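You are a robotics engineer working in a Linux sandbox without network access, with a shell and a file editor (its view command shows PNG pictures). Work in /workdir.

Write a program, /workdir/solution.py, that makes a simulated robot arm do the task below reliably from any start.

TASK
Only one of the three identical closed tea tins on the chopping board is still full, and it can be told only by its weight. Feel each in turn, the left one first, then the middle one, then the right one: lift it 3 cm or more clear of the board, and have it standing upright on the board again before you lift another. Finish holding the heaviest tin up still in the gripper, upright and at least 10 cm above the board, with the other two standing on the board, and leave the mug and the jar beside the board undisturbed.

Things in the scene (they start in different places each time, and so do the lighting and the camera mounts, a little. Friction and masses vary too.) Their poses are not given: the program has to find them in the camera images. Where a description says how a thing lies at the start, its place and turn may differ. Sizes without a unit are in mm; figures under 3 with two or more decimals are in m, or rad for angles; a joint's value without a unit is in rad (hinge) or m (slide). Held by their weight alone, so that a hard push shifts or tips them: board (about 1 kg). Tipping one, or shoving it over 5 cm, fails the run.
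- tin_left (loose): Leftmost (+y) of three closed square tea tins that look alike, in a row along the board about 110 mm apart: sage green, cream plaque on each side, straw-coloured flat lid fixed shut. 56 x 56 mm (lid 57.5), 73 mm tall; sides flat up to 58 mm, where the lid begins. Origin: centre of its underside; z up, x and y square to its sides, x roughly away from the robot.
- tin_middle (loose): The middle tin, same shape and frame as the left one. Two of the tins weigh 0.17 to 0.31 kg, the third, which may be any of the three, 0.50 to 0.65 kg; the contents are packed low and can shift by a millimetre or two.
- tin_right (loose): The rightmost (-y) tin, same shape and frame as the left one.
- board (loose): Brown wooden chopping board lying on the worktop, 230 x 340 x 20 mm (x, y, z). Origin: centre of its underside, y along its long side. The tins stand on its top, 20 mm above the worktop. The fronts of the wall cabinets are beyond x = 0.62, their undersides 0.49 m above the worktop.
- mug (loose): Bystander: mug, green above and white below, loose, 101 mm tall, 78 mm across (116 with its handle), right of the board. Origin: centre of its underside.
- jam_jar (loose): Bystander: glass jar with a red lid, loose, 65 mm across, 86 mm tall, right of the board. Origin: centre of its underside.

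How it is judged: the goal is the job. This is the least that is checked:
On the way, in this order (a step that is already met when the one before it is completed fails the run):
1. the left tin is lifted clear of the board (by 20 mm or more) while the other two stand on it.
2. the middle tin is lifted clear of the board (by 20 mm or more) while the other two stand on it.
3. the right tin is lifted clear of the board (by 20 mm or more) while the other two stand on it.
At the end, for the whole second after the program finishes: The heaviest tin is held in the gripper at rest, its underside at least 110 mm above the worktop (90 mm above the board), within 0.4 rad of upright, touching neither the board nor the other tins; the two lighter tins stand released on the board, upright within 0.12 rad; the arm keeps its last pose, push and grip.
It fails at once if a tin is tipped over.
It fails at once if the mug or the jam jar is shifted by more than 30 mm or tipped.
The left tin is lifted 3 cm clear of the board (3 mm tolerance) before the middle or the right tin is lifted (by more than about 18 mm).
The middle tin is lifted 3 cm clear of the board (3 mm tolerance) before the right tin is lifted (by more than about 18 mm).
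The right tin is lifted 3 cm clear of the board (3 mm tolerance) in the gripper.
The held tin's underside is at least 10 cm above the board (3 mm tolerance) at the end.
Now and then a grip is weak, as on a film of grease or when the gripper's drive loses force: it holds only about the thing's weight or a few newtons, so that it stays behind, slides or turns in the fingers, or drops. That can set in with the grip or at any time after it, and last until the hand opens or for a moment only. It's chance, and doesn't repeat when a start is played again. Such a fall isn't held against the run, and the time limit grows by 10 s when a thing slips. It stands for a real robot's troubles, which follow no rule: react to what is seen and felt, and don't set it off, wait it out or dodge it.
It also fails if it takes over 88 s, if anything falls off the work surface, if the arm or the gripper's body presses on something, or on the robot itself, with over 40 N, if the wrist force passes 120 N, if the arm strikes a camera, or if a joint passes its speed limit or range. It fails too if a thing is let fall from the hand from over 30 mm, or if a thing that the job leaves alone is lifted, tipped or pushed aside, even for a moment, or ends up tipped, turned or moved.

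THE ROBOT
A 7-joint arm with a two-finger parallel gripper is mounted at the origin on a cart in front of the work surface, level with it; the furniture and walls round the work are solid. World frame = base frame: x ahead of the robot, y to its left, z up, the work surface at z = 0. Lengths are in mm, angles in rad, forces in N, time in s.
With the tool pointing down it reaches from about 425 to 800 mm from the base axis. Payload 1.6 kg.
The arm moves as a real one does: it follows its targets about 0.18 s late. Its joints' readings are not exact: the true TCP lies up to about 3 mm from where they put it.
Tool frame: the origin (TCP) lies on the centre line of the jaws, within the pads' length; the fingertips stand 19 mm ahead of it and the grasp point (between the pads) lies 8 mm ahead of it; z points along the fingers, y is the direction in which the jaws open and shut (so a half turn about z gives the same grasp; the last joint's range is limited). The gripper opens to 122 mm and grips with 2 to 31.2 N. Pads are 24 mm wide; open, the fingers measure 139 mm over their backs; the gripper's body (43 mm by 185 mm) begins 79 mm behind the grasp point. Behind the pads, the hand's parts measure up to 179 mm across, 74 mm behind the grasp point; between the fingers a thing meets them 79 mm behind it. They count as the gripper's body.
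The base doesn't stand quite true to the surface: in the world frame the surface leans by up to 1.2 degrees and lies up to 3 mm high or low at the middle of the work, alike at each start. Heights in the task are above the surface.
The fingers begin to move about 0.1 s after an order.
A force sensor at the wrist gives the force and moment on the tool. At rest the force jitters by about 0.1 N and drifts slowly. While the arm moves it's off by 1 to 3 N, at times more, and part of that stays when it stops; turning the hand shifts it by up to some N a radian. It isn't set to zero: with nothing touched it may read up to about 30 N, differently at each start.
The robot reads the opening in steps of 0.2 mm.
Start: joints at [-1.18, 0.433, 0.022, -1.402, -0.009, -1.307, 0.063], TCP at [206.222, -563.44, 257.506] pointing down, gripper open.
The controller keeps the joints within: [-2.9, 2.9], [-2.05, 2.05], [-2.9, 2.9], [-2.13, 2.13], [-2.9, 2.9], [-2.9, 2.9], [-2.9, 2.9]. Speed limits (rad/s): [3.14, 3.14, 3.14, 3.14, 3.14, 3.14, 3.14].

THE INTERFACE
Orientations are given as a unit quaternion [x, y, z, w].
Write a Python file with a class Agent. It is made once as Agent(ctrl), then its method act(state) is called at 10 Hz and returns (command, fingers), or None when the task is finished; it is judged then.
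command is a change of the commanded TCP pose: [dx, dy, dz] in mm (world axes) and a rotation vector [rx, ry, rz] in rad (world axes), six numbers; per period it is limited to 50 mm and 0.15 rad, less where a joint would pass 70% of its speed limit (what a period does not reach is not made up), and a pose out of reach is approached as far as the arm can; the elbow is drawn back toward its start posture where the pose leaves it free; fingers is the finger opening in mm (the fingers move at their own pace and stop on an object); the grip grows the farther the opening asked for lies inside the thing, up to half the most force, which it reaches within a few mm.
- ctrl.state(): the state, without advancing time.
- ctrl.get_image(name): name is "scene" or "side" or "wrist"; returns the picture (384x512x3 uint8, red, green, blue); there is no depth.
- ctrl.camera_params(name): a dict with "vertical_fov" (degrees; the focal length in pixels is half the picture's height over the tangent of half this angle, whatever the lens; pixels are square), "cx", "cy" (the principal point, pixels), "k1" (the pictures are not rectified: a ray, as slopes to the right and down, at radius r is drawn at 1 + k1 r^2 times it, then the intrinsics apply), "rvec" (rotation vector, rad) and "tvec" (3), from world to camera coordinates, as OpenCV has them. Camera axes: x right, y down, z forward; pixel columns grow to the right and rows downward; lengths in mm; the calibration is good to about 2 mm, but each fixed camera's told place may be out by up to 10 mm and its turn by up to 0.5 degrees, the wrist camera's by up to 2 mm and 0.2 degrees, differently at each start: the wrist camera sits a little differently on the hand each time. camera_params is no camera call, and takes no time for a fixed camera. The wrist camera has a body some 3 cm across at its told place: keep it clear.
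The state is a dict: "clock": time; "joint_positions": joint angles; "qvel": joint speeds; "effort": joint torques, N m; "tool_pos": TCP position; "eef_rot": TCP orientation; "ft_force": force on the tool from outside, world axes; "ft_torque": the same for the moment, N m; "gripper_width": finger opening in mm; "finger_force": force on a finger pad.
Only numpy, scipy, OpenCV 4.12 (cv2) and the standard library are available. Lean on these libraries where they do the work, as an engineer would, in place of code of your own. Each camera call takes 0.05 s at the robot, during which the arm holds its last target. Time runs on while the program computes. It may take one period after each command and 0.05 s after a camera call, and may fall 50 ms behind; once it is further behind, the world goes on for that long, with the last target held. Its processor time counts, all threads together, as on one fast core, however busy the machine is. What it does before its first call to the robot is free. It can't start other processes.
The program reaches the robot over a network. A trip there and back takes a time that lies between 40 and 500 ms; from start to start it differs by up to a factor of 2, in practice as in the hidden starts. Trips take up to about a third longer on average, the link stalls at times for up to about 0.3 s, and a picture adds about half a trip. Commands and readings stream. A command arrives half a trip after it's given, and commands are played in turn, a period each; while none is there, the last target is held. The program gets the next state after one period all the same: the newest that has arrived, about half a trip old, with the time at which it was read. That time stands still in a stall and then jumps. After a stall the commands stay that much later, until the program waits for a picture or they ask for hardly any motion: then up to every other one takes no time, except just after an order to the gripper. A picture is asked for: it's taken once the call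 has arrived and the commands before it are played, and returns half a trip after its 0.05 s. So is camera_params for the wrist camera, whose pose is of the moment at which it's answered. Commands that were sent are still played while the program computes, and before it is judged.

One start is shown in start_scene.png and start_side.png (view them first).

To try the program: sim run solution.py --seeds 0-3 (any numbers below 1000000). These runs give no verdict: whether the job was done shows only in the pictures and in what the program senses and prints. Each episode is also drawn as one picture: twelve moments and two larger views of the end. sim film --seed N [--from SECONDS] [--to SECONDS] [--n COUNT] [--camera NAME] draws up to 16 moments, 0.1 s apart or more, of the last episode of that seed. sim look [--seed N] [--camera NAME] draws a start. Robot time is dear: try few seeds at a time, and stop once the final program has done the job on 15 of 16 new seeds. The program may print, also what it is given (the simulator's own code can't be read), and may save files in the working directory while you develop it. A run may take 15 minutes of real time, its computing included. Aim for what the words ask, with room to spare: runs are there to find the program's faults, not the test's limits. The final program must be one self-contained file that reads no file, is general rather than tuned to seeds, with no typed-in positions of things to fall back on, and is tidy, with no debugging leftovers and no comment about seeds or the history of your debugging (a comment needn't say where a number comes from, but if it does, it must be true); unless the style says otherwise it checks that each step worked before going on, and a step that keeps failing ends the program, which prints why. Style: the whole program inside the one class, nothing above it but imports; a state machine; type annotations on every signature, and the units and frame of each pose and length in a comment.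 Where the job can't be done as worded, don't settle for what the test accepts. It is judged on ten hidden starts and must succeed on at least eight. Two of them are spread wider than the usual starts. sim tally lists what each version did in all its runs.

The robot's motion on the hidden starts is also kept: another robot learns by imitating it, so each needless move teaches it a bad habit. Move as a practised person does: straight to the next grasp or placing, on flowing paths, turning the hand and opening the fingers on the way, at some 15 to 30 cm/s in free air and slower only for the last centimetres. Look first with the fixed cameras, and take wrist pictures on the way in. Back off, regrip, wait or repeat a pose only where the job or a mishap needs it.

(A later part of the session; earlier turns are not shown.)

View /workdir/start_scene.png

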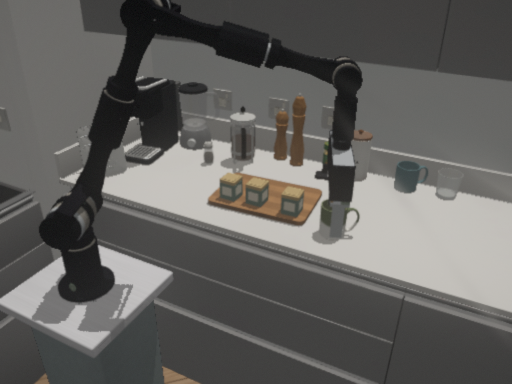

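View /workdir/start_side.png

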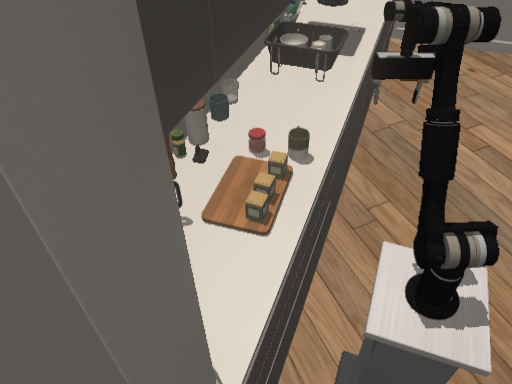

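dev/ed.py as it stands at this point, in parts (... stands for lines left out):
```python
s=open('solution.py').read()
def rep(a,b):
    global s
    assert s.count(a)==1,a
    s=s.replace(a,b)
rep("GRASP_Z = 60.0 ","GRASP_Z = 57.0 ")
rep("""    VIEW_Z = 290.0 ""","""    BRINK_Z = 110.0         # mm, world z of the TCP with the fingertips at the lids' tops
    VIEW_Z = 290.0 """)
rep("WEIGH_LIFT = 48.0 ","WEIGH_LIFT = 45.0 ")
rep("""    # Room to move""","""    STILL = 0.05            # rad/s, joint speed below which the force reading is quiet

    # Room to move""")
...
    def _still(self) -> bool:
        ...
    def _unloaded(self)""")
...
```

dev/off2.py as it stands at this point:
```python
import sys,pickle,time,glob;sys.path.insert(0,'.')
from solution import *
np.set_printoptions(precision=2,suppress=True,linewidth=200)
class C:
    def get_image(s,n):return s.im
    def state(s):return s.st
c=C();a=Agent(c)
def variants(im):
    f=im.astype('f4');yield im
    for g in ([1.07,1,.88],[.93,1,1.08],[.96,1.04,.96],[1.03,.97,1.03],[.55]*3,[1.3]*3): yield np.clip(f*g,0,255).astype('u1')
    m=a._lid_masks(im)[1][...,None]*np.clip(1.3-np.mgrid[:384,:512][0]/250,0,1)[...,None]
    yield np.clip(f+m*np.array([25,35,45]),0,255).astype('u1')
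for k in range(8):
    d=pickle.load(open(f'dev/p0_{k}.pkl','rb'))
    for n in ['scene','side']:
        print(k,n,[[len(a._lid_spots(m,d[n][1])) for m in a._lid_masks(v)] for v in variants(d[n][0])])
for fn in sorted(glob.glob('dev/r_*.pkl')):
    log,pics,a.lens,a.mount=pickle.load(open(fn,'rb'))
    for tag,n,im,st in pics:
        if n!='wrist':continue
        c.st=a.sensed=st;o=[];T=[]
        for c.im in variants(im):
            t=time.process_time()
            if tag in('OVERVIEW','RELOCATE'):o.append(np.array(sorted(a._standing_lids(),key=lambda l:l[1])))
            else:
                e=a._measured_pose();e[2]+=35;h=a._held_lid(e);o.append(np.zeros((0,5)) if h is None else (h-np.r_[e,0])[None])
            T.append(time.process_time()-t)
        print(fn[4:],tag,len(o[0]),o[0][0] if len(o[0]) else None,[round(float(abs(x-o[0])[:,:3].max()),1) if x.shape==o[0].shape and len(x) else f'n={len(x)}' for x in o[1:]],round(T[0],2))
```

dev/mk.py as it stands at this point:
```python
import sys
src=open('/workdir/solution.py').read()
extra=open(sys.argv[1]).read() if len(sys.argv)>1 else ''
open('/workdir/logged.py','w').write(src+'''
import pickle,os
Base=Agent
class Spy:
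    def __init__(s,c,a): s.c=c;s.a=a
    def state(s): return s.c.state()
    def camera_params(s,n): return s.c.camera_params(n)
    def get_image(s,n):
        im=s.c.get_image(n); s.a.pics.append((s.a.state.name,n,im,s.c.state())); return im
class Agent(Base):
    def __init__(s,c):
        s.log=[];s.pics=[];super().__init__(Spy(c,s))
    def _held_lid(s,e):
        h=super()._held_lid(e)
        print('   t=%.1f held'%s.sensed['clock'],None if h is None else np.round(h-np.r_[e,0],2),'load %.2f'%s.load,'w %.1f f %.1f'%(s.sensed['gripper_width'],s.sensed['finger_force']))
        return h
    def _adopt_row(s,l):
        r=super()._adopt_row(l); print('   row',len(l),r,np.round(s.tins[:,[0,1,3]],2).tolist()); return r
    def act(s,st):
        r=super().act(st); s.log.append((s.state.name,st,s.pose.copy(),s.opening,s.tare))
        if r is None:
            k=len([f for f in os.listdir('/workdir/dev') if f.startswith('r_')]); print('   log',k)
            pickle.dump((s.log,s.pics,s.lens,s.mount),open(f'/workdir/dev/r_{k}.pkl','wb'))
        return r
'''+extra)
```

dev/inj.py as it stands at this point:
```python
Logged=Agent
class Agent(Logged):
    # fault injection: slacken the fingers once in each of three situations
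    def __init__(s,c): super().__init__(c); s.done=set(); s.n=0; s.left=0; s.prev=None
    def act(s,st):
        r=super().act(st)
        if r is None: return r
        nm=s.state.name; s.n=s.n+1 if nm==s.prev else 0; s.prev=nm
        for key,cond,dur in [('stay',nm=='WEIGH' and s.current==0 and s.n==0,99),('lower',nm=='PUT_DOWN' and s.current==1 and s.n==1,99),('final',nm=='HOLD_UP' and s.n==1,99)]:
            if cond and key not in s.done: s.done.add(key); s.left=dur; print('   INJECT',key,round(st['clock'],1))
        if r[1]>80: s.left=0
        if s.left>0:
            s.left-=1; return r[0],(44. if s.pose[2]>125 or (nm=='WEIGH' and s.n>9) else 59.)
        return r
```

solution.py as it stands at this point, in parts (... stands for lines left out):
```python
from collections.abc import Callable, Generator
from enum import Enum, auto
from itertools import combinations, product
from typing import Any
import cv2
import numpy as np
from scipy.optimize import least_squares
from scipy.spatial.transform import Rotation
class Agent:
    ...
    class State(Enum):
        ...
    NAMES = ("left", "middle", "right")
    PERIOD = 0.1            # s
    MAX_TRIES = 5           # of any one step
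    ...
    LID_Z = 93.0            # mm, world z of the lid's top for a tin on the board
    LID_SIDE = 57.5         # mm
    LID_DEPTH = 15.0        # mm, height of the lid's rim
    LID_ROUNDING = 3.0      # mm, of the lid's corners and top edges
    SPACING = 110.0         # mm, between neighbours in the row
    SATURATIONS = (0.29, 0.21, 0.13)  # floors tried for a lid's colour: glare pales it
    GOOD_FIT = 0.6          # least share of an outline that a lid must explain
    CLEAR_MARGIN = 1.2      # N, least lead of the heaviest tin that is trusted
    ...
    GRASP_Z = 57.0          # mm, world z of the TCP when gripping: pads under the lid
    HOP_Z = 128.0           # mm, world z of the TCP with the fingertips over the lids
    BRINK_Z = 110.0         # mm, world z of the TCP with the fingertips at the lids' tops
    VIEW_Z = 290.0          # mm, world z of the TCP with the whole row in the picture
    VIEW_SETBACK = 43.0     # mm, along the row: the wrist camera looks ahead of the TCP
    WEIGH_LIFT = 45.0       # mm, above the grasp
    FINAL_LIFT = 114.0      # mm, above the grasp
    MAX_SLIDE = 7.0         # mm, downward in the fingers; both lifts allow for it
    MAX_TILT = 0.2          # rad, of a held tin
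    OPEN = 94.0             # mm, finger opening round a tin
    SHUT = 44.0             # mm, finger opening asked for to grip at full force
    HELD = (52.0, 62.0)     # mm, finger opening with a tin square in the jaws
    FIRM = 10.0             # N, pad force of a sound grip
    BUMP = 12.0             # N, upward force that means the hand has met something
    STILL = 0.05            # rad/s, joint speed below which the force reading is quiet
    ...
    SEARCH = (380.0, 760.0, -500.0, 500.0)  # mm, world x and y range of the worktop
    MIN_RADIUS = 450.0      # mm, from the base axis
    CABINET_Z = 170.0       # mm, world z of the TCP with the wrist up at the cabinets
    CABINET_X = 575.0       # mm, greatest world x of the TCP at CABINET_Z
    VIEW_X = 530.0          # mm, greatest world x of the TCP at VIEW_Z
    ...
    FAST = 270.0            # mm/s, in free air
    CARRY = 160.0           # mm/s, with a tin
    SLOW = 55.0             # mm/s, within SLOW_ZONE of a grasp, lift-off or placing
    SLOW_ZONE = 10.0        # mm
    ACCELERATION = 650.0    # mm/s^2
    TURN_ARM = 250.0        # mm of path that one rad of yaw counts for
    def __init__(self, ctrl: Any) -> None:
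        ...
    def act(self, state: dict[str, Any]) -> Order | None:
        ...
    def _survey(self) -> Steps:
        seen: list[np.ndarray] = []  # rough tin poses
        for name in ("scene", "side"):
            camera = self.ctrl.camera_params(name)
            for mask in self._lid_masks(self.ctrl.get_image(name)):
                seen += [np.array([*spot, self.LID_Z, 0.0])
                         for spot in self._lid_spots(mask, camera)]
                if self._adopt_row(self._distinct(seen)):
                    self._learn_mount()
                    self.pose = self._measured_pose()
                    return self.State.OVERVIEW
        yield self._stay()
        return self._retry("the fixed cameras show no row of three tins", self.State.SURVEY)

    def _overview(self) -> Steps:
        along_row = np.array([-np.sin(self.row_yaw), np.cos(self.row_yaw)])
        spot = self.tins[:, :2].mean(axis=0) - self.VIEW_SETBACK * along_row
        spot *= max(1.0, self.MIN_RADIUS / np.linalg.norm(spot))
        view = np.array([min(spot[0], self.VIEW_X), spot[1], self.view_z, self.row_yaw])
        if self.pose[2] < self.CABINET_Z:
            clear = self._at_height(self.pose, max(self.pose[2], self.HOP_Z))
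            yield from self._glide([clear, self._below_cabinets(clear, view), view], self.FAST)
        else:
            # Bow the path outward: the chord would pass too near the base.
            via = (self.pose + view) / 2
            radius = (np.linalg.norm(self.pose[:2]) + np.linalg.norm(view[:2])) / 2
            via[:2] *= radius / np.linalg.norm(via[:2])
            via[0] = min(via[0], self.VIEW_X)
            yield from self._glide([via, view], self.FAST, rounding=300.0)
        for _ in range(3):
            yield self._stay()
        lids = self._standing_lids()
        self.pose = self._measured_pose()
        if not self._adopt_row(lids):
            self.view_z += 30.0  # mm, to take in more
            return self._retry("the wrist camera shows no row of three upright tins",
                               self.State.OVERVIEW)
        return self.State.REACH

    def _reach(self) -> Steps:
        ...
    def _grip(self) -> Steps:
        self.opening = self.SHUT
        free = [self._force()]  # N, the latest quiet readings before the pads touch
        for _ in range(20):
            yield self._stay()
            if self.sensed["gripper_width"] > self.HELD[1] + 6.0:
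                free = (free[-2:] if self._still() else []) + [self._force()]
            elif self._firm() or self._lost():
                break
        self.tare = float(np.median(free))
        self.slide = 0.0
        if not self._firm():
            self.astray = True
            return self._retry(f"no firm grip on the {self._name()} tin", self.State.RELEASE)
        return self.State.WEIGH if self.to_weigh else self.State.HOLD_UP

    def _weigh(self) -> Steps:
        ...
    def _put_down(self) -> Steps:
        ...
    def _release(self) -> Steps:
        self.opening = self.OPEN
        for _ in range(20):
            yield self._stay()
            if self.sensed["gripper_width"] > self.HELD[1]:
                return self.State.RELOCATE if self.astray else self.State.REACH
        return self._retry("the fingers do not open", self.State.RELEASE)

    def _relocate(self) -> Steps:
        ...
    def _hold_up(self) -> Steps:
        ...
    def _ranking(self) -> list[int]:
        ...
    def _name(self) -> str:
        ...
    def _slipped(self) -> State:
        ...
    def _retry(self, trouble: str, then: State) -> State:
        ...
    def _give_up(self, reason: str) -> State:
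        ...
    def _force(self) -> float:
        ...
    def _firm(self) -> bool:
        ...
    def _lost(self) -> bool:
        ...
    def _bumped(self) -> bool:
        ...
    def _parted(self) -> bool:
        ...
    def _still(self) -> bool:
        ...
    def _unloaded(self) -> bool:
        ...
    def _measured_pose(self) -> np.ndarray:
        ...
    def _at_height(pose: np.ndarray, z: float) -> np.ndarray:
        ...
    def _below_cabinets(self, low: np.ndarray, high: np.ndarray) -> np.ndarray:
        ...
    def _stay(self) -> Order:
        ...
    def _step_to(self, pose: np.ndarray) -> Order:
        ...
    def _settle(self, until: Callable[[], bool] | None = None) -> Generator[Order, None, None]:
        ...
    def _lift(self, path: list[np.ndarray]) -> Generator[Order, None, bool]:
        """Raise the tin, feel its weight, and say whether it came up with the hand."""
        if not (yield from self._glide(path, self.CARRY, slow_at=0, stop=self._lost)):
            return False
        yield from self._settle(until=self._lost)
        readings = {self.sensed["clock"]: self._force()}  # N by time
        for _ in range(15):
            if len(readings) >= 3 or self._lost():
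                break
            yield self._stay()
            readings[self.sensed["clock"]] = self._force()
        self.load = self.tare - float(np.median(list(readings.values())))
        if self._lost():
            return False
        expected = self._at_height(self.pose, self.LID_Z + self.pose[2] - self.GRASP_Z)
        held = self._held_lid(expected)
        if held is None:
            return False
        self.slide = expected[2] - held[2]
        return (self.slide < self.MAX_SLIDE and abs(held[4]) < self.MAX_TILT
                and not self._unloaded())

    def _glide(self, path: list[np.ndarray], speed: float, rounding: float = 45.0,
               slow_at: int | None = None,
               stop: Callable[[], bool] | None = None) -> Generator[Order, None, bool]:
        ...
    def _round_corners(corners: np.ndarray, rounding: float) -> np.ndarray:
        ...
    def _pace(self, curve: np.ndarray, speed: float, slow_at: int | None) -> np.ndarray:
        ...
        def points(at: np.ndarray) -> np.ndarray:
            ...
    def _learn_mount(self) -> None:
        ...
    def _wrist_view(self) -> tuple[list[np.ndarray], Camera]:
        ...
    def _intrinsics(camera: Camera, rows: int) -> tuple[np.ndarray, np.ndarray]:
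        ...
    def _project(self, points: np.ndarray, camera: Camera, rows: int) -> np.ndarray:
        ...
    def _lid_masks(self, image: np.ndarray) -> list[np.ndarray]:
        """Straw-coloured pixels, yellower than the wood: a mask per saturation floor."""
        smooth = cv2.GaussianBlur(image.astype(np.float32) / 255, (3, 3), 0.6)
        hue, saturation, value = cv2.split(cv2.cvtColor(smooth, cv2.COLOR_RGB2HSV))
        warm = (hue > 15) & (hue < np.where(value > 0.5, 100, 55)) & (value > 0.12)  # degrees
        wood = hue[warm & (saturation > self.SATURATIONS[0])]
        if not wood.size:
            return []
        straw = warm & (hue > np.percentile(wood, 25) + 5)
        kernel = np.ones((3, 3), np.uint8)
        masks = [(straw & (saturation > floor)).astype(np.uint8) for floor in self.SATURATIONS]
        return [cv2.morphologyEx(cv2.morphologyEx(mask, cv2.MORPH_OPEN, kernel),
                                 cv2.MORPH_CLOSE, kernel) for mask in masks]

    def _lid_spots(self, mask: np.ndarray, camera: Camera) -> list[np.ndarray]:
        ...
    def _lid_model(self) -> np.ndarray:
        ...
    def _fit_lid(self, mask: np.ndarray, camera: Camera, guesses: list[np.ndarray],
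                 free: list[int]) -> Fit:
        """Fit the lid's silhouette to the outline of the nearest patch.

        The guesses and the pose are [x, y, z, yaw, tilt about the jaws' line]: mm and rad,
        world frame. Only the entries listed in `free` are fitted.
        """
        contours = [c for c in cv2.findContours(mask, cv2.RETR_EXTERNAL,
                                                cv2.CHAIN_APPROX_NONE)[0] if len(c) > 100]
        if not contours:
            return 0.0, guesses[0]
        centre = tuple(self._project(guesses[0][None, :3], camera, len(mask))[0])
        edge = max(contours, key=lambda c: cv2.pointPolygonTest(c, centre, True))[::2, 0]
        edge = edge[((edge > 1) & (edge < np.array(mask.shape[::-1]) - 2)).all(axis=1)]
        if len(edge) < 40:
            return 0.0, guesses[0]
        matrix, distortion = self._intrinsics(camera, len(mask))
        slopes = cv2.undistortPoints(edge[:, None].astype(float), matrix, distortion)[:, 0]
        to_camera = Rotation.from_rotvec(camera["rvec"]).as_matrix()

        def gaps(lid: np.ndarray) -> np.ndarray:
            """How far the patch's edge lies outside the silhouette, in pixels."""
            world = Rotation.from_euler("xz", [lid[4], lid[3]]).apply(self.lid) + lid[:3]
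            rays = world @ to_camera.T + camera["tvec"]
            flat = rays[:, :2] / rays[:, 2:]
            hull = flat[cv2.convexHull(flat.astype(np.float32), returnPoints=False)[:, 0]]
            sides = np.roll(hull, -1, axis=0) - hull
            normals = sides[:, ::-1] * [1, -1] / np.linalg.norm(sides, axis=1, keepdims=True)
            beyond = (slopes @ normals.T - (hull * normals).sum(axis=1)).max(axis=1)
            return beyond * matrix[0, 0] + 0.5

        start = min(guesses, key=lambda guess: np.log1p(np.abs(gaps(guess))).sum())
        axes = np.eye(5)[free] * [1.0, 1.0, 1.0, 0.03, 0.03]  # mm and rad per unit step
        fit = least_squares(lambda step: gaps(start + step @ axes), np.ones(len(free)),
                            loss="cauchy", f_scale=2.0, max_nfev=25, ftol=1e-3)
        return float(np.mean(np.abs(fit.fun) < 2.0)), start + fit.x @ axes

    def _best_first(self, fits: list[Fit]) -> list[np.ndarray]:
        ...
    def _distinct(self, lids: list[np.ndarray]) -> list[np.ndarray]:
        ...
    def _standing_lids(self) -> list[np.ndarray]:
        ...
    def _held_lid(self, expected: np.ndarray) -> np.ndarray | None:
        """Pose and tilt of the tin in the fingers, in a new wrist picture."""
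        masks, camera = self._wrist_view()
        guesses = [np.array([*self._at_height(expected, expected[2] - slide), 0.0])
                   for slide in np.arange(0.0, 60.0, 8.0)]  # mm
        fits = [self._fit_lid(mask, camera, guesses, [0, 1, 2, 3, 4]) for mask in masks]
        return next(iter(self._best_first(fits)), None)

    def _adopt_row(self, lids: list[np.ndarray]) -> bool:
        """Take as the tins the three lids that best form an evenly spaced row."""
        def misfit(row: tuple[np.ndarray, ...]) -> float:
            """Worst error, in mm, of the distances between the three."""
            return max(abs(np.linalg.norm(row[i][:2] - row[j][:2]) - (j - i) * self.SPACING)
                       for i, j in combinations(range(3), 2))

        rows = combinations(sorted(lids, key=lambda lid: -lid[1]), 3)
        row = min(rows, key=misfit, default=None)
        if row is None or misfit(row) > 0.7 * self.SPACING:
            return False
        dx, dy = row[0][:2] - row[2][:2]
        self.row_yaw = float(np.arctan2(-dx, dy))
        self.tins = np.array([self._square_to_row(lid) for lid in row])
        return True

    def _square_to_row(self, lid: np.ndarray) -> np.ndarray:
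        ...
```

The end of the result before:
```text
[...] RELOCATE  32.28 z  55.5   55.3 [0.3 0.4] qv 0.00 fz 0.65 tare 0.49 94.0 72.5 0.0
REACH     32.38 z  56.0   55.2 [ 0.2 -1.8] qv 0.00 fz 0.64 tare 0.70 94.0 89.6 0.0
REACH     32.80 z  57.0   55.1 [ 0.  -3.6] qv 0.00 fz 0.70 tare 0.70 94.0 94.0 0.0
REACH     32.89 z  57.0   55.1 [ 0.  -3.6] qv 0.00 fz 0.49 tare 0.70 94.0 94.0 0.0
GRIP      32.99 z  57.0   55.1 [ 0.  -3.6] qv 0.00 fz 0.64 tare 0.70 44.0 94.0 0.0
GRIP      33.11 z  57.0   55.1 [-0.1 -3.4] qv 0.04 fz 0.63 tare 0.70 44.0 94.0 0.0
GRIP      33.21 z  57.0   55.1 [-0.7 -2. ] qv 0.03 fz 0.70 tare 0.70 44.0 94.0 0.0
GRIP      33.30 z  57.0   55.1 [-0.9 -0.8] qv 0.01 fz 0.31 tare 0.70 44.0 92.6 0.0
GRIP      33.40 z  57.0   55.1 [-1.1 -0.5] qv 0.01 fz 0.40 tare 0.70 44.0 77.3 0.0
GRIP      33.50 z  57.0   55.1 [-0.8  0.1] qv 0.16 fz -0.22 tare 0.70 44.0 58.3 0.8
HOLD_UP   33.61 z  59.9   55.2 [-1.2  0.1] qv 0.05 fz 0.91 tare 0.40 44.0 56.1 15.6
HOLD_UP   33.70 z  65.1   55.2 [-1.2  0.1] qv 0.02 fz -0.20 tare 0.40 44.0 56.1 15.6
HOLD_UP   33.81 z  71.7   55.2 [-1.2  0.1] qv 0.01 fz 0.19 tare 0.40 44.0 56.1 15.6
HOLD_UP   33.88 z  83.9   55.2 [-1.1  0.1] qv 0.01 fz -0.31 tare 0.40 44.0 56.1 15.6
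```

```bash
cd /workdir; cat > dev/ed3.py <<'E'
exec(open('dev/ed.py').read().split('rep("GRASP')[0])
i=s.index('        for name in ("scene", "side"):');j=s.index('        yield self._stay()\n        return self._retry("the fixed')
s=s[:i]+'''        names = ("scene", "side")
        cameras = [self.ctrl.camera_params(name) for name in names]
        for masks in zip(*(self._lid_masks(self.ctrl.get_image(name)) for name in names)):
            seen += [np.array([*spot, self.LID_Z, 0.0]) for mask, camera in zip(masks, cameras)
                     for spot in self._lid_spots(mask, camera)]
            if self._adopt_row(self._distinct(seen), tolerance=50.0):
                self._learn_mount()
                self.pose = self._measured_pose()
                return self.State.OVERVIEW
'''+s[j:]
rep("self._adopt_row(lids):","self._adopt_row(lids, tolerance=self.SPACING):")
rep("""lids: list[np.ndarray]) -> bool:
        \"\"\"Take as the tins the three lids that best form an evenly spaced row.\"\"\"""","""lids: list[np.ndarray], tolerance: float) -> bool:
        \"\"\"Take as the tins the three lids that best form a row, if within tolerance (mm).\"\"\"""")
rep("misfit(row) > 0.7 * self.SPACING","misfit(row) > tolerance")
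rep("value > 0.5, 100, 55)) & (value > 0.12)  # degrees","value > 0.35, 100, 55)) & (value > 0.12)  # degrees")
open('solution.py','w').write(s)
E
python3 dev/ed3.py; sed -i 's/def _adopt_row(s,l):/def _adopt_row(s,l,tolerance):/;s/_adopt_row(l);/_adopt_row(l,tolerance);/' dev/mk.py
cat > dev/t.py <<'E'
exec(open('dev/off2.py').read().split('for k in range(8)')[0])
log,pics,a.lens,a.mount=pickle.load(open('dev/r_5.pkl','rb'))
_,_,c.im,c.st=pics[-3];a.sensed=c.st;e=a._measured_pose();e[2]+=35
ms,cam=a._wrist_view()
for m in ms:
    sh,l=a._fit_lid(m,cam,[np.r_[a._at_height(e,e[2]-s),0] for s in np.arange(0,60,8.)],[0,1,2,3,4]);print(sh,l-np.r_[e,0])
E
python3 dev/t.py
```

```text
0.5058823529411764 [ -3.5   -2.47 -34.77   0.23   0.09]
0.5116279069767442 [ -3.21  -2.04 -34.7    0.23   0.07]
0.5116279069767442 [ -2.28  -5.31 -23.94   0.23  -0.11]
```

```bash
cd /workdir; sed -i 's/guesses, \[0, 1, 2, 3, 4\])/guesses, [0, 1, 2, 4])/' solution.py; sed -i 's/\[0,1,2,3,4\]/[0,1,2,4]/' dev/t.py; python3 dev/t.py;  OMP_NUM_THREADS=1 python3 dev/off2.py | grep -E "r_[145]"
```

```text
0.12941176470588237 [  1.11   9.22 -42.04   0.    -0.1 ]
0.1511627906976744 [ -3.29  25.54 -65.97   0.    -0.06]
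0.1511627906976744 [ -4.57  29.03 -74.82   0.     0.06]
r_1.pkl OVERVIEW 3 [ 518.33 -174.86   93.      1.21] [1.0, 0.3, 0.4, 0.3, 0.2, 0.0, 0.5] 0.06
r_1.pkl WEIGH 1 [ 0.91  4.02 -1.93  0.   -0.02] [0.5, 0.3, 0.4, 'n=0', 0.0, 0.5, 0.1] 0.02
r_1.pkl WEIGH 1 [ 0.01  2.92 -2.78  0.   -0.02] [0.0, 0.4, 0.5, 1.1, 0.2, 0.3, 0.2] 0.03
r_1.pkl WEIGH 1 [ 0.46  3.6  -3.97  0.   -0.02] [0.3, 0.1, 0.2, 0.8, 0.3, 0.0, 0.1] 0.03
r_1.pkl HOLD_UP 1 [ 0.81  3.8  -1.53  0.   -0.02] [0.1, 0.2, 0.1, 1.8, 0.3, 0.2, 0.2] 0.03
r_4.pkl OVERVIEW 3 [ 535.35 -140.16   93.      0.19] [0.7, 0.4, 0.3, 0.1, 0.1, 0.0, 0.5] 0.06
r_4.pkl OVERVIEW 3 [ 535.35 -140.22   93.      0.2 ] [0.6, 0.3, 0.3, 0.2, 0.0, 0.0, 0.6] 0.06
r_4.pkl OVERVIEW 3 [ 536.39 -140.38   93.      0.19] [0.6, 0.3, 0.3, 0.2, 0.1, 0.0, 0.3] 0.06
r_4.pkl OVERVIEW 3 [ 535.03 -140.33   93.      0.19] [0.7, 0.3, 0.6, 0.1, 0.5, 0.1, 0.6] 0.06
r_4.pkl OVERVIEW 3 [ 534.02 -140.37   93.      0.19] [0.7, 0.2, 0.5, 0.1, 'n=2', 0.0, 0.7] 0.06
r_5.pkl OVERVIEW 3 [554.52 -90.86  93.     0.1 ] [0.7, 0.5, 0.3, 0.2, 0.5, 0.1, 0.4] 0.06
r_5.pkl WEIGH 1 [  0.16  -1.69 -41.69   0.     0.  ] [0.2, 0.5, 0.5, 2.0, 0.8, 0.2, 0.2] 0.03
r_5.pkl RELOCATE 1 [539.05 138.9   93.     0.21] [0.1, 0.0, 0.1, 0.1, 0.0, 0.0, 0.3] 0.05
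r_5.pkl WEIGH 1 [-0.41 -0.69  3.6   0.   -0.02] [0.2, 0.2, 0.3, 1.3, 0.8, 0.2, 0.2] 0.03
r_5.pkl WEIGH 1 [-0.44 -1.89  2.63  0.   -0.04] [0.1, 0.1, 0.1, 'n=0', 0.5, 0.0, 0.1] 0.02
r_5.pkl WEIGH 1 [-0.34 -1.37  1.72  0.   -0.01] [0.3, 0.1, 0.1, 1.2, 0.4, 0.0, 0.1] 0.03
r_5.pkl HOLD_UP 0 None ['n=0', 'n=0', 'n=0', 'n=0', 'n=0', 'n=0', 'n=0'] 0.03
r_5.pkl RELOCATE 1 [558.87  24.88  93.    -0.01] [0.1, 0.2, 0.2, 'n=0', 0.0, 0.0, 0.3] 0.05
r_5.pkl HOLD_UP 1 [-0.53 -0.7   4.09  0.   -0.02] [0.4, 0.1, 0.2, 0.6, 0.1, 0.2, 0.2] 0.04
```

```bash
cd /workdir; python3 - <<'E'
exec(open('dev/ed.py').read().split('rep("GRASP')[0])
rep("self._project(guesses[0][None, :3], camera","self._project(np.mean(guesses, axis=0)[None, :3], camera")
rep("the outline of the nearest patch.","the outline of the patch nearest the guesses.")
open('solution.py','w').write(s)
E
OMP_NUM_THREADS=1 python3 dev/off2.py | grep -E "r_[0-9].pkl [WH]"
sed -i "s/if r\[1\]>80: s.left=0/if r[1]>80 or (nm=='PUT_DOWN' and 'final' in s.done): s.left=0/" dev/inj.py
python3 dev/mk.py dev/inj.py; cp logged.py injected.py; python3 dev/mk.py; sim run injected.py --seeds 6
```

```text
r_0.pkl WEIGH 1 [-0.47  2.05 -0.3   0.   -0.03] [0.1, 0.4, 0.3, 1.2, 0.6, 0.1, 0.0] 0.03
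r_0.pkl WEIGH 1 [-0.1   2.95 -1.82  0.   -0.03] [0.1, 0.3, 0.3, 0.9, 0.4, 0.2, 0.4] 0.03
r_0.pkl WEIGH 1 [-1.21  0.83 -3.02  0.   -0.03] [0.4, 0.2, 0.3, 0.7, 0.1, 0.3, 0.1] 0.03
r_0.pkl HOLD_UP 1 [-0.33  2.22 -0.43  0.   -0.02] [0.4, 0.0, 0.1, 0.9, 0.4, 0.3, 0.0] 0.03
r_1.pkl WEIGH 1 [ 0.91  4.02 -1.93  0.   -0.02] [0.5, 0.3, 0.4, 'n=0', 0.0, 0.5, 0.1] 0.02
r_1.pkl WEIGH 1 [ 0.01  2.92 -2.78  0.   -0.02] [0.0, 0.4, 0.5, 1.1, 0.2, 0.3, 0.2] 0.03
r_1.pkl WEIGH 1 [ 0.46  3.6  -3.97  0.   -0.02] [0.3, 0.1, 0.2, 0.8, 0.3, 0.0, 0.1] 0.03
r_1.pkl HOLD_UP 1 [ 0.81  3.8  -1.53  0.   -0.02] [0.1, 0.2, 0.1, 1.8, 0.3, 0.2, 0.2] 0.03
r_2.pkl WEIGH 1 [-1.06  1.   -1.19  0.   -0.01] [0.5, 0.0, 0.3, 0.6, 0.1, 0.2, 0.2] 0.02
r_2.pkl WEIGH 1 [-1.02  0.21 -1.02  0.   -0.01] [0.2, 0.1, 0.2, 0.9, 0.3, 0.3, 0.1] 0.02
r_2.pkl WEIGH 1 [-0.8  -0.41 -1.39  0.    0.02] [0.3, 0.2, 0.1, 0.8, 0.5, 0.3, 0.1] 0.02
r_2.pkl HOLD_UP 1 [-1.03  0.96 -1.1   0.   -0.01] [0.3, 0.1, 0.2, 0.5, 0.3, 0.1, 0.0] 0.03
r_3.pkl WEIGH 1 [-0.12  3.39  0.03  0.   -0.01] [0.5, 0.0, 0.1, 0.4, 0.2, 0.4, 0.2] 0.03
r_3.pkl WEIGH 1 [ 0.14  4.19 -0.97  0.    0.  ] [0.1, 0.2, 0.2, 0.4, 0.2, 0.2, 0.1] 0.03
r_3.pkl WEIGH 1 [ -0.91   1.22 -15.6    0.     0.  ] [0.3, 0.1, 0.1, 0.6, 0.4, 0.2, 0.1] 0.02
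r_3.pkl WEIGH 1 [-1.06  1.25 -2.16  0.    0.  ] [0.3, 0.4, 0.3, 0.3, 0.1, 0.3, 0.1] 0.03
r_3.pkl HOLD_UP 1 [-0.16  3.33 -1.49  0.   -0.  ] [0.3, 0.1, 0.2, 0.5, 0.1, 0.3, 0.1] 0.03
r_5.pkl WEIGH 1 [  0.16  -1.69 -41.69   0.     0.  ] [0.2, 0.5, 0.5, 2.0, 0.8, 0.2, 0.2] 0.03
r_5.pkl WEIGH 1 [-0.41 -0.69  3.6   0.   -0.02] [0.2, 0.2, 0.3, 1.3, 0.8, 0.2, 0.2] 0.03
r_5.pkl WEIGH 1 [-0.44 -1.89  2.63  0.   -0.04] [0.1, 0.1, 0.1, 'n=0', 0.5, 0.0, 0.1] 0.03
r_5.pkl WEIGH 1 [-0.34 -1.37  1.72  0.   -0.01] [0.3, 0.1, 0.1, 1.2, 0.4, 0.0, 0.1] 0.02
r_5.pkl HOLD_UP 1 [ -0.15   2.83 -50.25   0.    -0.  ] [0.3, 0.2, 0.2, 1.3, 0.5, 0.2, 0.3] 0.02
r_5.pkl HOLD_UP 1 [-0.53 -0.7   4.09  0.   -0.02] [0.4, 0.1, 0.2, 0.6, 0.1, 0.2, 0.2] 0.03
seed 6: ran (36.01 s, 0.06 s of it while the program computed)
  peaks (forces smoothed over 0.04 s; joint_speed as a share of its limit): {'wrist_N': 10.73, 'joint_speed': 0.24}
  printed:
       row 3 True [[555.06, 90.96, 0.0], [562.44, -27.91, 0.0], [551.75, -123.44, 0.0]]
       row 3 True [[541.33, 76.1, 0.01], [543.71, -46.07, 0.22], [535.31, -140.5, 0.19]]
       INJECT stay 6.4
       t=7.9 held [-2.100e+00 -6.000e-01 -4.278e+01  0.000e+00 -2.000e-02] load 0.46 w 55.8 f 15.6
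    the left tin slipped: trying again
       t=12.1 held [-1.32 -0.58  2.77  0.   -0.01] load 1.94 w 56.1 f 15.6
    left tin: 1.94 N
       t=17.9 held [-1.17 -0.48  1.61  0.   -0.01] load 5.24 w 56.1 f 15.6
    middle tin: 5.24 N
       INJECT lower 18.0
       t=23.1 held [-1.26  0.97  0.8   0.   -0.  ] load 2.74 w 56.1 f 15.6
    right tin: 2.74 N
       INJECT final 27.0
       t=28.9 held [-8.9e-01  2.9e-01 -5.1e+01  0.0e+00 -1.0e-02] load 5.44 w 55.4 f 15.6
    the middle tin slipped: trying again
       t=34.6 held [-1.29  0.18  1.55  0.   -0.01] load 5.88 w 56.1 f 15.6
    holding up the middle tin, the heaviest: 5.88 N
       log 6
seed 6 drawn, picture: /workdir/pics/film_17_6.png
1 run
```

```bash
cd /workdir; python3 - <<'E'
exec(open('dev/ed.py').read().split('rep("GRASP')[0])
rep("""        for _ in range(20):
            yield self._stay()
            if self.sensed["gripper_width"] > self.HELD[1] + 6.0:
                free = (free[-2:] if self._still() else []) + [self._force()]
            elif self._firm() or self._lost():
                break
""","""        closed = set()          # s, times of the readings since then
        for _ in range(20):
            yield self._stay()
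            if self.sensed["gripper_width"] > self.HELD[1] + 6.0:
                free = (free[-2:] if self._still() else []) + [self._force()]
            else:
                closed.add(self.sensed["clock"])
            if self._firm() or len(closed) > 3:
                break
""")
rep("""        if not (yield from self._glide(path, self.CARRY, slow_at=0, stop=self._lost)):""","""        slow_at = 0 if self.pose[2] < self.GRASP_Z + self.SLOW_ZONE else None
        if not (yield from self._glide(path, self.CARRY, slow_at=slow_at, stop=self._lost)):""")
rep("""        return (self.slide < self.MAX_SLIDE and abs(held[4]) < self.MAX_TILT
                and not self._unloaded())""","""        return (self.slide < self.MAX_SLIDE and abs(held[4]) < self.MAX_TILT
                and not self._unloaded())""")
open('solution.py','w').write(s)
E
sed -n 1,400p solution.py; awk 'length>100' solution.py
```

```text
from collections.abc import Callable, Generator
from enum import Enum, auto
from itertools import combinations, product
from typing import Any

import cv2
import numpy as np
from scipy.optimize import least_squares
from scipy.spatial.transform import Rotation


class Agent:
    """Weighs three tea tins from left to right and holds up the heaviest.

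    A state machine: each state is a generator that yields one order per period
    and returns the next state.

    The hand always points down, so a pose is [x, y, z, yaw]: mm and rad in the
    world frame. A hand pose is that of the TCP, with yaw the heading of the line
    along which the jaws close. A tin's pose is that of the centre of its lid's top.
    """

    class State(Enum):
        SURVEY = auto()    # find the row of tins with the fixed cameras
        OVERVIEW = auto()  # measure all three with the wrist camera on the way in
        REACH = auto()     # put the open fingers round the current tin
        GRIP = auto()      # close on it and zero the force reading
        WEIGH = auto()     # lift it clear and feel its weight
        PUT_DOWN = auto()  # stand it on the board again
        RELEASE = auto()   # let go
        RELOCATE = auto()  # after a mishap, look where the tin now stands
        HOLD_UP = auto()   # raise the heaviest tin and check the hold
        DONE = auto()

    Order = tuple[np.ndarray, float]  # TCP step (mm, rad, world axes), opening (mm)
    Steps = Generator[Order, None, State]
    Camera = dict[str, Any]           # as from ctrl.camera_params
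    Fit = tuple[float, np.ndarray]    # share of an outline explained, and the lid's pose

    NAMES = ("left", "middle", "right")
    PERIOD = 0.1            # s
    MAX_TRIES = 5           # of any one step

    # Tins
    LID_Z = 93.0            # mm, world z of the lid's top for a tin on the board
    LID_SIDE = 57.5         # mm
    LID_DEPTH = 15.0        # mm, height of the lid's rim
    LID_ROUNDING = 3.0      # mm, of the lid's corners and top edges
    SPACING = 110.0         # mm, between neighbours in the row
    SATURATIONS = (0.29, 0.21, 0.13)  # floors tried for a lid's colour: glare pales it
    GOOD_FIT = 0.6          # least share of an outline that a lid must explain
    CLEAR_MARGIN = 1.2      # N, least lead of the heaviest tin that is trusted

    # Hand
    GRASP_Z = 57.0          # mm, world z of the TCP when gripping: pads under the lid
    HOP_Z = 128.0           # mm, world z of the TCP with the fingertips over the lids
    BRINK_Z = 110.0         # mm, world z of the TCP with the fingertips at the lids' tops
    VIEW_Z = 290.0          # mm, world z of the TCP with the whole row in the picture
    VIEW_SETBACK = 43.0     # mm, along the row: the wrist camera looks ahead of the TCP
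    WEIGH_LIFT = 45.0       # mm, above the grasp
    FINAL_LIFT = 114.0      # mm, above the grasp
    MAX_SLIDE = 7.0         # mm, downward in the fingers; both lifts allow for it
    MAX_TILT = 0.2          # rad, of a held tin
    OPEN = 94.0             # mm, finger opening round a tin
    SHUT = 44.0             # mm, finger opening asked for to grip at full force
    HELD = (52.0, 62.0)     # mm, finger opening with a tin square in the jaws
    FIRM = 10.0             # N, pad force of a sound grip
    BUMP = 12.0             # N, upward force that means the hand has met something
    STILL = 0.05            # rad/s, joint speed below which the force reading is quiet

    # Room to move
    SEARCH = (380.0, 760.0, -500.0, 500.0)  # mm, world x and y range of the worktop
    MIN_RADIUS = 450.0      # mm, from the base axis
    CABINET_Z = 170.0       # mm, world z of the TCP with the wrist up at the cabinets
    CABINET_X = 575.0       # mm, greatest world x of the TCP at CABINET_Z
    VIEW_X = 530.0          # mm, greatest world x of the TCP at VIEW_Z

    # Motion
    FAST = 270.0            # mm/s, in free air
    CARRY = 160.0           # mm/s, with a tin
    SLOW = 55.0             # mm/s, within SLOW_ZONE of a grasp, lift-off or placing
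    SLOW_ZONE = 10.0        # mm
    ACCELERATION = 650.0    # mm/s^2
    TURN_ARM = 250.0        # mm of path that one rad of yaw counts for

    def __init__(self, ctrl: Any) -> None:
        self.ctrl = ctrl
        self.sensed: dict[str, Any] = {}
        self.pose = np.zeros(4)               # commanded hand pose
        self.opening = 122.0                  # mm, commanded
        self.mount = (np.eye(3), np.zeros(3))  # tool frame to wrist camera frame, mm
        self.lens: Agent.Camera = {}          # the wrist camera's intrinsics
        self.lid = self._lid_model()          # mm, lid frame
        self.tins = np.zeros((3, 4))          # tin poses, left to right
        self.view_z = self.VIEW_Z             # mm, world z of the TCP for the overview
        self.row_yaw = 0.0                    # rad, world heading square to the row
        self.weights: list[list[float]] = [[], [], []]  # N
        self.to_weigh = [0, 1, 2]
        self.current = 0                      # the tin being handled
        self.tare = 0.0                       # N, world z force with nothing held
        self.load = 0.0                       # N, weight last felt in the hand
        self.slide = 0.0                      # mm, downward, of the tin in the fingers
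        self.astray = False                   # the current tin may have moved
        self.tries: dict[str, int] = {}
        self.handlers: dict[Agent.State, Callable[[], Agent.Steps]] = {
            self.State.SURVEY: self._survey,
            self.State.OVERVIEW: self._overview,
            self.State.REACH: self._reach,
            self.State.GRIP: self._grip,
            self.State.WEIGH: self._weigh,
            self.State.PUT_DOWN: self._put_down,
            self.State.RELEASE: self._release,
            self.State.RELOCATE: self._relocate,
            self.State.HOLD_UP: self._hold_up,
        }
        self.state = self.State.SURVEY
        self.steps = self._survey()

    def act(self, state: dict[str, Any]) -> Order | None:
        self.sensed = state
        while self.state is not self.State.DONE:
            try:
                return next(self.steps)
            except StopIteration as finished:
                self.state = finished.value
                if self.state is not self.State.DONE:
                    self.steps = self.handlers[self.state]()
        return None

    # ---------------------------------------------------------------- states

    def _survey(self) -> Steps:
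        seen: list[np.ndarray] = []  # rough tin poses
        names = ("scene", "side")
        cameras = [self.ctrl.camera_params(name) for name in names]
        for masks in zip(*(self._lid_masks(self.ctrl.get_image(name)) for name in names)):
            seen += [np.array([*spot, self.LID_Z, 0.0]) for mask, camera in zip(masks, cameras)
                     for spot in self._lid_spots(mask, camera)]
            if self._adopt_row(self._distinct(seen), tolerance=50.0):
                self._learn_mount()
                self.pose = self._measured_pose()
                return self.State.OVERVIEW
        yield self._stay()
        return self._retry("the fixed cameras show no row of three tins", self.State.SURVEY)

    def _overview(self) -> Steps:
        along_row = np.array([-np.sin(self.row_yaw), np.cos(self.row_yaw)])
        spot = self.tins[:, :2].mean(axis=0) - self.VIEW_SETBACK * along_row
        spot *= max(1.0, self.MIN_RADIUS / np.linalg.norm(spot))
        view = np.array([min(spot[0], self.VIEW_X), spot[1], self.view_z, self.row_yaw])
        if self.pose[2] < self.CABINET_Z:
            clear = self._at_height(self.pose, max(self.pose[2], self.HOP_Z))
            yield from self._glide([clear, self._below_cabinets(clear, view), view], self.FAST)
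        else:
            # Bow the path outward: the chord would pass too near the base.
            via = (self.pose + view) / 2
            radius = (np.linalg.norm(self.pose[:2]) + np.linalg.norm(view[:2])) / 2
            via[:2] *= radius / np.linalg.norm(via[:2])
            via[0] = min(via[0], self.VIEW_X)
            yield from self._glide([via, view], self.FAST, rounding=300.0)
        for _ in range(3):
            yield self._stay()
        lids = self._standing_lids()
        self.pose = self._measured_pose()
        if not self._adopt_row(lids, tolerance=self.SPACING):
            self.view_z += 30.0  # mm, to take in more
            return self._retry("the wrist camera shows no row of three upright tins",
                               self.State.OVERVIEW)
        return self.State.REACH

    def _reach(self) -> Steps:
        self.current = self.to_weigh[0] if self.to_weigh else self._ranking()[0]
        grasp = self._at_height(self.tins[self.current], self.GRASP_Z)
        above = self._at_height(grasp, self.HOP_Z)
        shift = grasp - self.pose
        if np.linalg.norm(shift[:2]) < 10.0 and abs(shift[3]) < 0.2:  # mm, rad: there already
            path = [self._at_height(grasp, (self.pose[2] + grasp[2]) / 2), grasp]
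        elif self.pose[2] < self.HOP_Z:
            path = [self._at_height(self.pose, self.HOP_Z), above, grasp]
        elif self.pose[2] > self.CABINET_Z and above[0] > self.CABINET_X:
            path = [self._below_cabinets(above, self.pose), above, grasp]
        else:
            path = [above, grasp]
        self.opening = self.OPEN
        self.tare = self._force()
        if (yield from self._glide(path, self.FAST, slow_at=-1, stop=self._bumped)):
            yield self._stay()
            return self.State.GRIP
        yield from self._glide([self._at_height(self.pose, self.HOP_Z)], self.FAST)
        return self._retry(f"the hand struck something at the {self._name()} tin",
                           self.State.RELOCATE)

    def _grip(self) -> Steps:
        self.opening = self.SHUT
        free = [self._force()]  # N, the latest quiet readings before the pads touch
        closed = set()          # s, times of the readings since then
        for _ in range(20):
            yield self._stay()
            if self.sensed["gripper_width"] > self.HELD[1] + 6.0:
                free = (free[-2:] if self._still() else []) + [self._force()]
            else:
                closed.add(self.sensed["clock"])
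            if self._firm() or len(closed) > 3:
                break
        self.tare = float(np.median(free))
        self.slide = 0.0
        if not self._firm():
            self.astray = True
            return self._retry(f"no firm grip on the {self._name()} tin", self.State.RELEASE)
        return self.State.WEIGH if self.to_weigh else self.State.HOLD_UP

    def _weigh(self) -> Steps:
        lifted = self._at_height(self.pose, self.GRASP_Z + self.WEIGH_LIFT)
        if not (yield from self._lift([lifted])):
            return self._slipped()
        self.weights[self.to_weigh.pop(0)].append(self.load)
        print(f"{self._name()} tin: {self.load:.2f} N")
        if self.to_weigh:
            return self.State.PUT_DOWN
        first, second, _ = self._ranking()
        if np.mean(self.weights[first]) - np.mean(self.weights[second]) < self.CLEAR_MARGIN:
            self.to_weigh = sorted((first, second))
            return self._retry("no tin is clearly the heaviest", self.State.PUT_DOWN)
        return self.State.HOLD_UP if first == self.current else self.State.PUT_DOWN

    def _put_down(self) -> Steps:
        # The first 3 mm of a slide may be measuring error; 1.5 mm more makes contact.
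        height = self.GRASP_Z + max(self.slide - 3.0, 0.0) - 1.5
        # From high up a tin can drop right out, and the shut fingers would ram its lid:
        # make sure at the brink that it is still held.
        stages = [self.BRINK_Z, height] if height < self.BRINK_Z < self.pose[2] else [height]
        for z in stages:
            place = self._at_height(self.tins[self.current], min(z, self.pose[2]))
            path = [self._at_height(place, (self.pose[2] + place[2]) / 2), place]
            yield from self._glide(path, self.CARRY, slow_at=-1, stop=self._parted)
            yield from self._settle(until=self._parted)
            if self._parted():
                break
        while not self._unloaded() and self.pose[2] > self.GRASP_Z - 10.0:
            yield self._step_to(self.pose - [0.0, 0.0, 0.7, 0.0])
        if not self._unloaded():
            return self._give_up(f"the board is not felt under the {self._name()} tin")
        self.astray |= self._lost() or self.sensed["tool_pos"][2] > self.GRASP_Z + self.MAX_SLIDE
        return self.State.RELEASE

    def _release(self) -> Steps:
        self.opening = self.OPEN
        for _ in range(20):
            yield self._stay()
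            if self.sensed["gripper_width"] > self.HELD[1]:
                return self.State.RELOCATE if self.astray else self.State.REACH
        return self._retry("the fingers do not open", self.State.RELEASE)

    def _relocate(self) -> Steps:
        yield from self._settle()
        self.astray = False
        for lid in self._standing_lids():
            if np.linalg.norm(lid[:2] - self.tins[self.current, :2]) < self.SPACING / 2:
                self.tins[self.current] = self._square_to_row(lid)
                return self.State.REACH
        return self._retry(f"the {self._name()} tin is not standing where it was",
                           self.State.OVERVIEW)

    def _hold_up(self) -> Steps:
        top = self._at_height(self.pose, self.GRASP_Z + self.FINAL_LIFT)
        top[0] = min(top[0], self.CABINET_X)
        path = [self._at_height(self.pose, (self.pose[2] + top[2]) / 2), top]
        if not (yield from self._lift(path)) or not self._firm():
            return self._slipped()
        print(f"holding up the {self._name()} tin, the heaviest: {self.load:.2f} N")
        return self.State.DONE

    # ------------------------------------------------------------- decisions

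    def _ranking(self) -> list[int]:
        """The tins' indices, heaviest first."""
        return sorted(range(3), key=lambda tin: -np.mean(self.weights[tin]))

    def _name(self) -> str:
        return self.NAMES[self.current]

    def _slipped(self) -> State:
        """Stand the tin down if it is still in the fingers, to grip it afresh."""
        self.astray = True
        return self._retry(f"the {self._name()} tin slipped",
                           self.State.RELEASE if self._lost() else self.State.PUT_DOWN)

    def _retry(self, trouble: str, then: State) -> State:
        self.tries[trouble] = self.tries.get(trouble, 0) + 1
        if self.tries[trouble] >= self.MAX_TRIES:
            return self._give_up(f"{trouble}, {self.MAX_TRIES} times")
        print(f"{trouble}: trying again")
        return then

    def _give_up(self, reason: str) -> State:
        print(f"giving up: {reason}")
        return self.State.DONE

    # ----------------------------------------------------------------- touch

    def _force(self) -> float:
        """Raw force on the tool: N, world z."""
        return float(self.sensed["ft_force"][2])

    def _firm(self) -> bool:
        return (self.HELD[0] < self.sensed["gripper_width"] < self.HELD[1]
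                and self.sensed["finger_force"] > self.FIRM)

    def _lost(self) -> bool:
        return self.sensed["gripper_width"] < self.HELD[0]

    def _bumped(self) -> bool:
        return self._force() - self.tare > self.BUMP

    def _parted(self) -> bool:
        """Whether the tin being lowered has met the board (over 4 N) or dropped."""
        return self._lost() or self._force() - self.tare > 4.0

    def _still(self) -> bool:
        return np.abs(self.sensed["qvel"]).max() < self.STILL

    def _unloaded(self) -> bool:
        """Whether the hand is rid of most of the tin's weight (the lightest: 1.7 N)."""
        return self._lost() or self.tare - self._force() < 0.6

    def _measured_pose(self) -> np.ndarray:
        jaws = Rotation.from_quat(self.sensed["eef_rot"]).apply([0.0, -1.0, 0.0])
        return np.array([*self.sensed["tool_pos"], np.arctan2(jaws[1], jaws[0])])

    # ---------------------------------------------------------------- motion

    @staticmethod
    def _at_height(pose: np.ndarray, z: float) -> np.ndarray:
        """The pose moved to world height z (mm)."""
        return np.array([pose[0], pose[1], z, pose[3]])

    def _below_cabinets(self, low: np.ndarray, high: np.ndarray) -> np.ndarray:
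        """The hand pose between two others at which the wrist clears the cabinets' edge."""
        via = low + (high - low) * (self.CABINET_Z - low[2]) / (high[2] - low[2])
        via[0] = min(via[0], self.CABINET_X)
        return via

    def _stay(self) -> Order:
        return np.zeros(6), self.opening

    def _step_to(self, pose: np.ndarray) -> Order:
        dx, dy, dz, turn = pose - self.pose
        self.pose = pose.copy()
        return np.array([dx, dy, dz, 0.0, 0.0, turn]), self.opening

    def _settle(self, until: Callable[[], bool] | None = None) -> Generator[Order, None, None]:
        """Hold the target until the readings show the arm there, or `until` holds."""
        for _ in range(20):
            yield self._stay()
            there = abs(self.sensed["tool_pos"][2] - self.pose[2]) < 5.0  # mm
            if (until and until()) or (there and self._still()):
                return

    def _lift(self, path: list[np.ndarray]) -> Generator[Order, None, bool]:
        """Raise the tin, feel its weight, and say whether it came up with the hand."""
        slow_at = 0 if self.pose[2] < self.GRASP_Z + self.SLOW_ZONE else None
        if not (yield from self._glide(path, self.CARRY, slow_at=slow_at, stop=self._lost)):
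            return False
        yield from self._settle(until=self._lost)
        readings = {self.sensed["clock"]: self._force()}  # N by time
        for _ in range(15):
            if len(readings) >= 3 or self._lost():
                break
            yield self._stay()
            readings[self.sensed["clock"]] = self._force()
        self.load = self.tare - float(np.median(list(readings.values())))
        if self._lost():
            return False
        expected = self._at_height(self.pose, self.LID_Z + self.pose[2] - self.GRASP_Z)
        held = self._held_lid(expected)
        if held is None:
            return False
        self.slide = expected[2] - held[2]
        return (self.slide < self.MAX_SLIDE and abs(held[4]) < self.MAX_TILT
                and not self._unloaded())

    def _glide(self, path: list[np.ndarray], speed: float, rounding: float = 45.0,
               slow_at: int | None = None,
               stop: Callable[[], bool] | None = None) -> Generator[Order, None, bool]:
        """Move through hand poses in one stroke; False if `stop` cut it short.

        speed is in mm/s; corners are rounded over `rounding` mm; slow_at is 0 for
        a slow start and -1 for a slow end.
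        """
        scale = np.array([1.0, 1.0, 1.0, self.TURN_ARM])
        curve = self._round_corners(np.array([self.pose, *path]) * scale, rounding)
        for point in self._pace(curve, speed, slow_at):
            yield self._step_to(point / scale)
            if stop and stop():
                return False
        return True

    @staticmethod
    def _round_corners(corners: np.ndarray, rounding: float) -> np.ndarray:
        """A polyline (mm) with each corner replaced by a parabolic arc."""
```

```bash
cd /workdir; sed -i 's/        closed = set()          # s, times of the readings since then/        closed: set[float] = set()  # s, times of the readings since they touched/' solution.py; sim run solution.py --seeds 100-107
```

```text
seed 100: ran (27.16 s, 0.1 s of it while the program computed)
  peaks (forces smoothed over 0.04 s; joint_speed as a share of its limit): {'wrist_N': 8.46, 'joint_speed': 0.26}
  printed:
    left tin: 2.21 N
    middle tin: 5.07 N
    right tin: 3.29 N
    holding up the middle tin, the heaviest: 5.08 N
seed 101: ran (26.7 s, 0.08 s of it while the program computed)
  peaks (forces smoothed over 0.04 s; joint_speed as a share of its limit): {'wrist_N': 12.86, 'joint_speed': 0.26}
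  printed:
    left tin: 2.86 N
    middle tin: 5.80 N
    right tin: 2.08 N
    holding up the middle tin, the heaviest: 5.50 N
seed 102: ran (27.41 s, 0.05 s of it while the program computed)
  peaks (forces smoothed over 0.04 s; joint_speed as a share of its limit): {'wrist_N': 10.2, 'joint_speed': 0.26}
  printed:
    left tin: 6.37 N
    middle tin: 1.81 N
    right tin: 2.82 N
    holding up the left tin, the heaviest: 6.31 N
seed 103: ran (26.18 s, 0.05 s of it while the program computed)
  peaks (forces smoothed over 0.04 s; joint_speed as a share of its limit): {'wrist_N': 6.74, 'joint_speed': 0.18}
  printed:
    left tin: 5.17 N
    middle tin: 2.12 N
    right tin: 2.69 N
    holding up the left tin, the heaviest: 5.87 N
seed 104: ran (23.53 s, 0.05 s of it while the program computed)
  peaks (forces smoothed over 0.04 s; joint_speed as a share of its limit): {'wrist_N': 7.08, 'joint_speed': 0.22}
  printed:
    left tin: 1.89 N
    middle tin: 2.94 N
    right tin: 5.83 N
    holding up the right tin, the heaviest: 6.02 N
seed 105: ran (21.97 s, 0.05 s of it while the program computed)
  peaks (forces smoothed over 0.04 s; joint_speed as a share of its limit): {'wrist_N': 6.79, 'joint_speed': 0.23}
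  printed:
    left tin: 1.64 N
    middle tin: 2.88 N
    right tin: 5.45 N
    holding up the right tin, the heaviest: 5.51 N
seed 106: ran (28.49 s, 0.06 s of it while the program computed)
  peaks (forces smoothed over 0.04 s; joint_speed as a share of its limit): {'wrist_N': 8.26, 'joint_speed': 0.23}
  printed:
    left tin: 2.69 N
    middle tin: 5.61 N
    right tin: 2.09 N
    holding up the middle tin, the heaviest: 5.26 N
seed 107: ran (26.87 s, 0.06 s of it while the program computed)
  peaks (forces smoothed over 0.04 s; joint_speed as a share of its limit): {'wrist_N': 9.35, 'joint_speed': 0.26}
  printed:
    left tin: 5.83 N
    middle tin: 1.71 N
    right tin: 2.47 N
    holding up the left tin, the heaviest: 5.55 N
seed 100 drawn, picture: /workdir/pics/film_25_100.png
seed 101 drawn, picture: /workdir/pics/film_25_101.png
seed 102 drawn, picture: /workdir/pics/film_25_102.png
seed 103 drawn, picture: /workdir/pics/film_25_103.png
seed 104 drawn, picture: /workdir/pics/film_25_104.png
seed 105 drawn, picture: /workdir/pics/film_25_105.png
seed 106 drawn, picture: /workdir/pics/film_25_106.png
seed 107 drawn, picture: /workdir/pics/film_25_107.png
8 run
```

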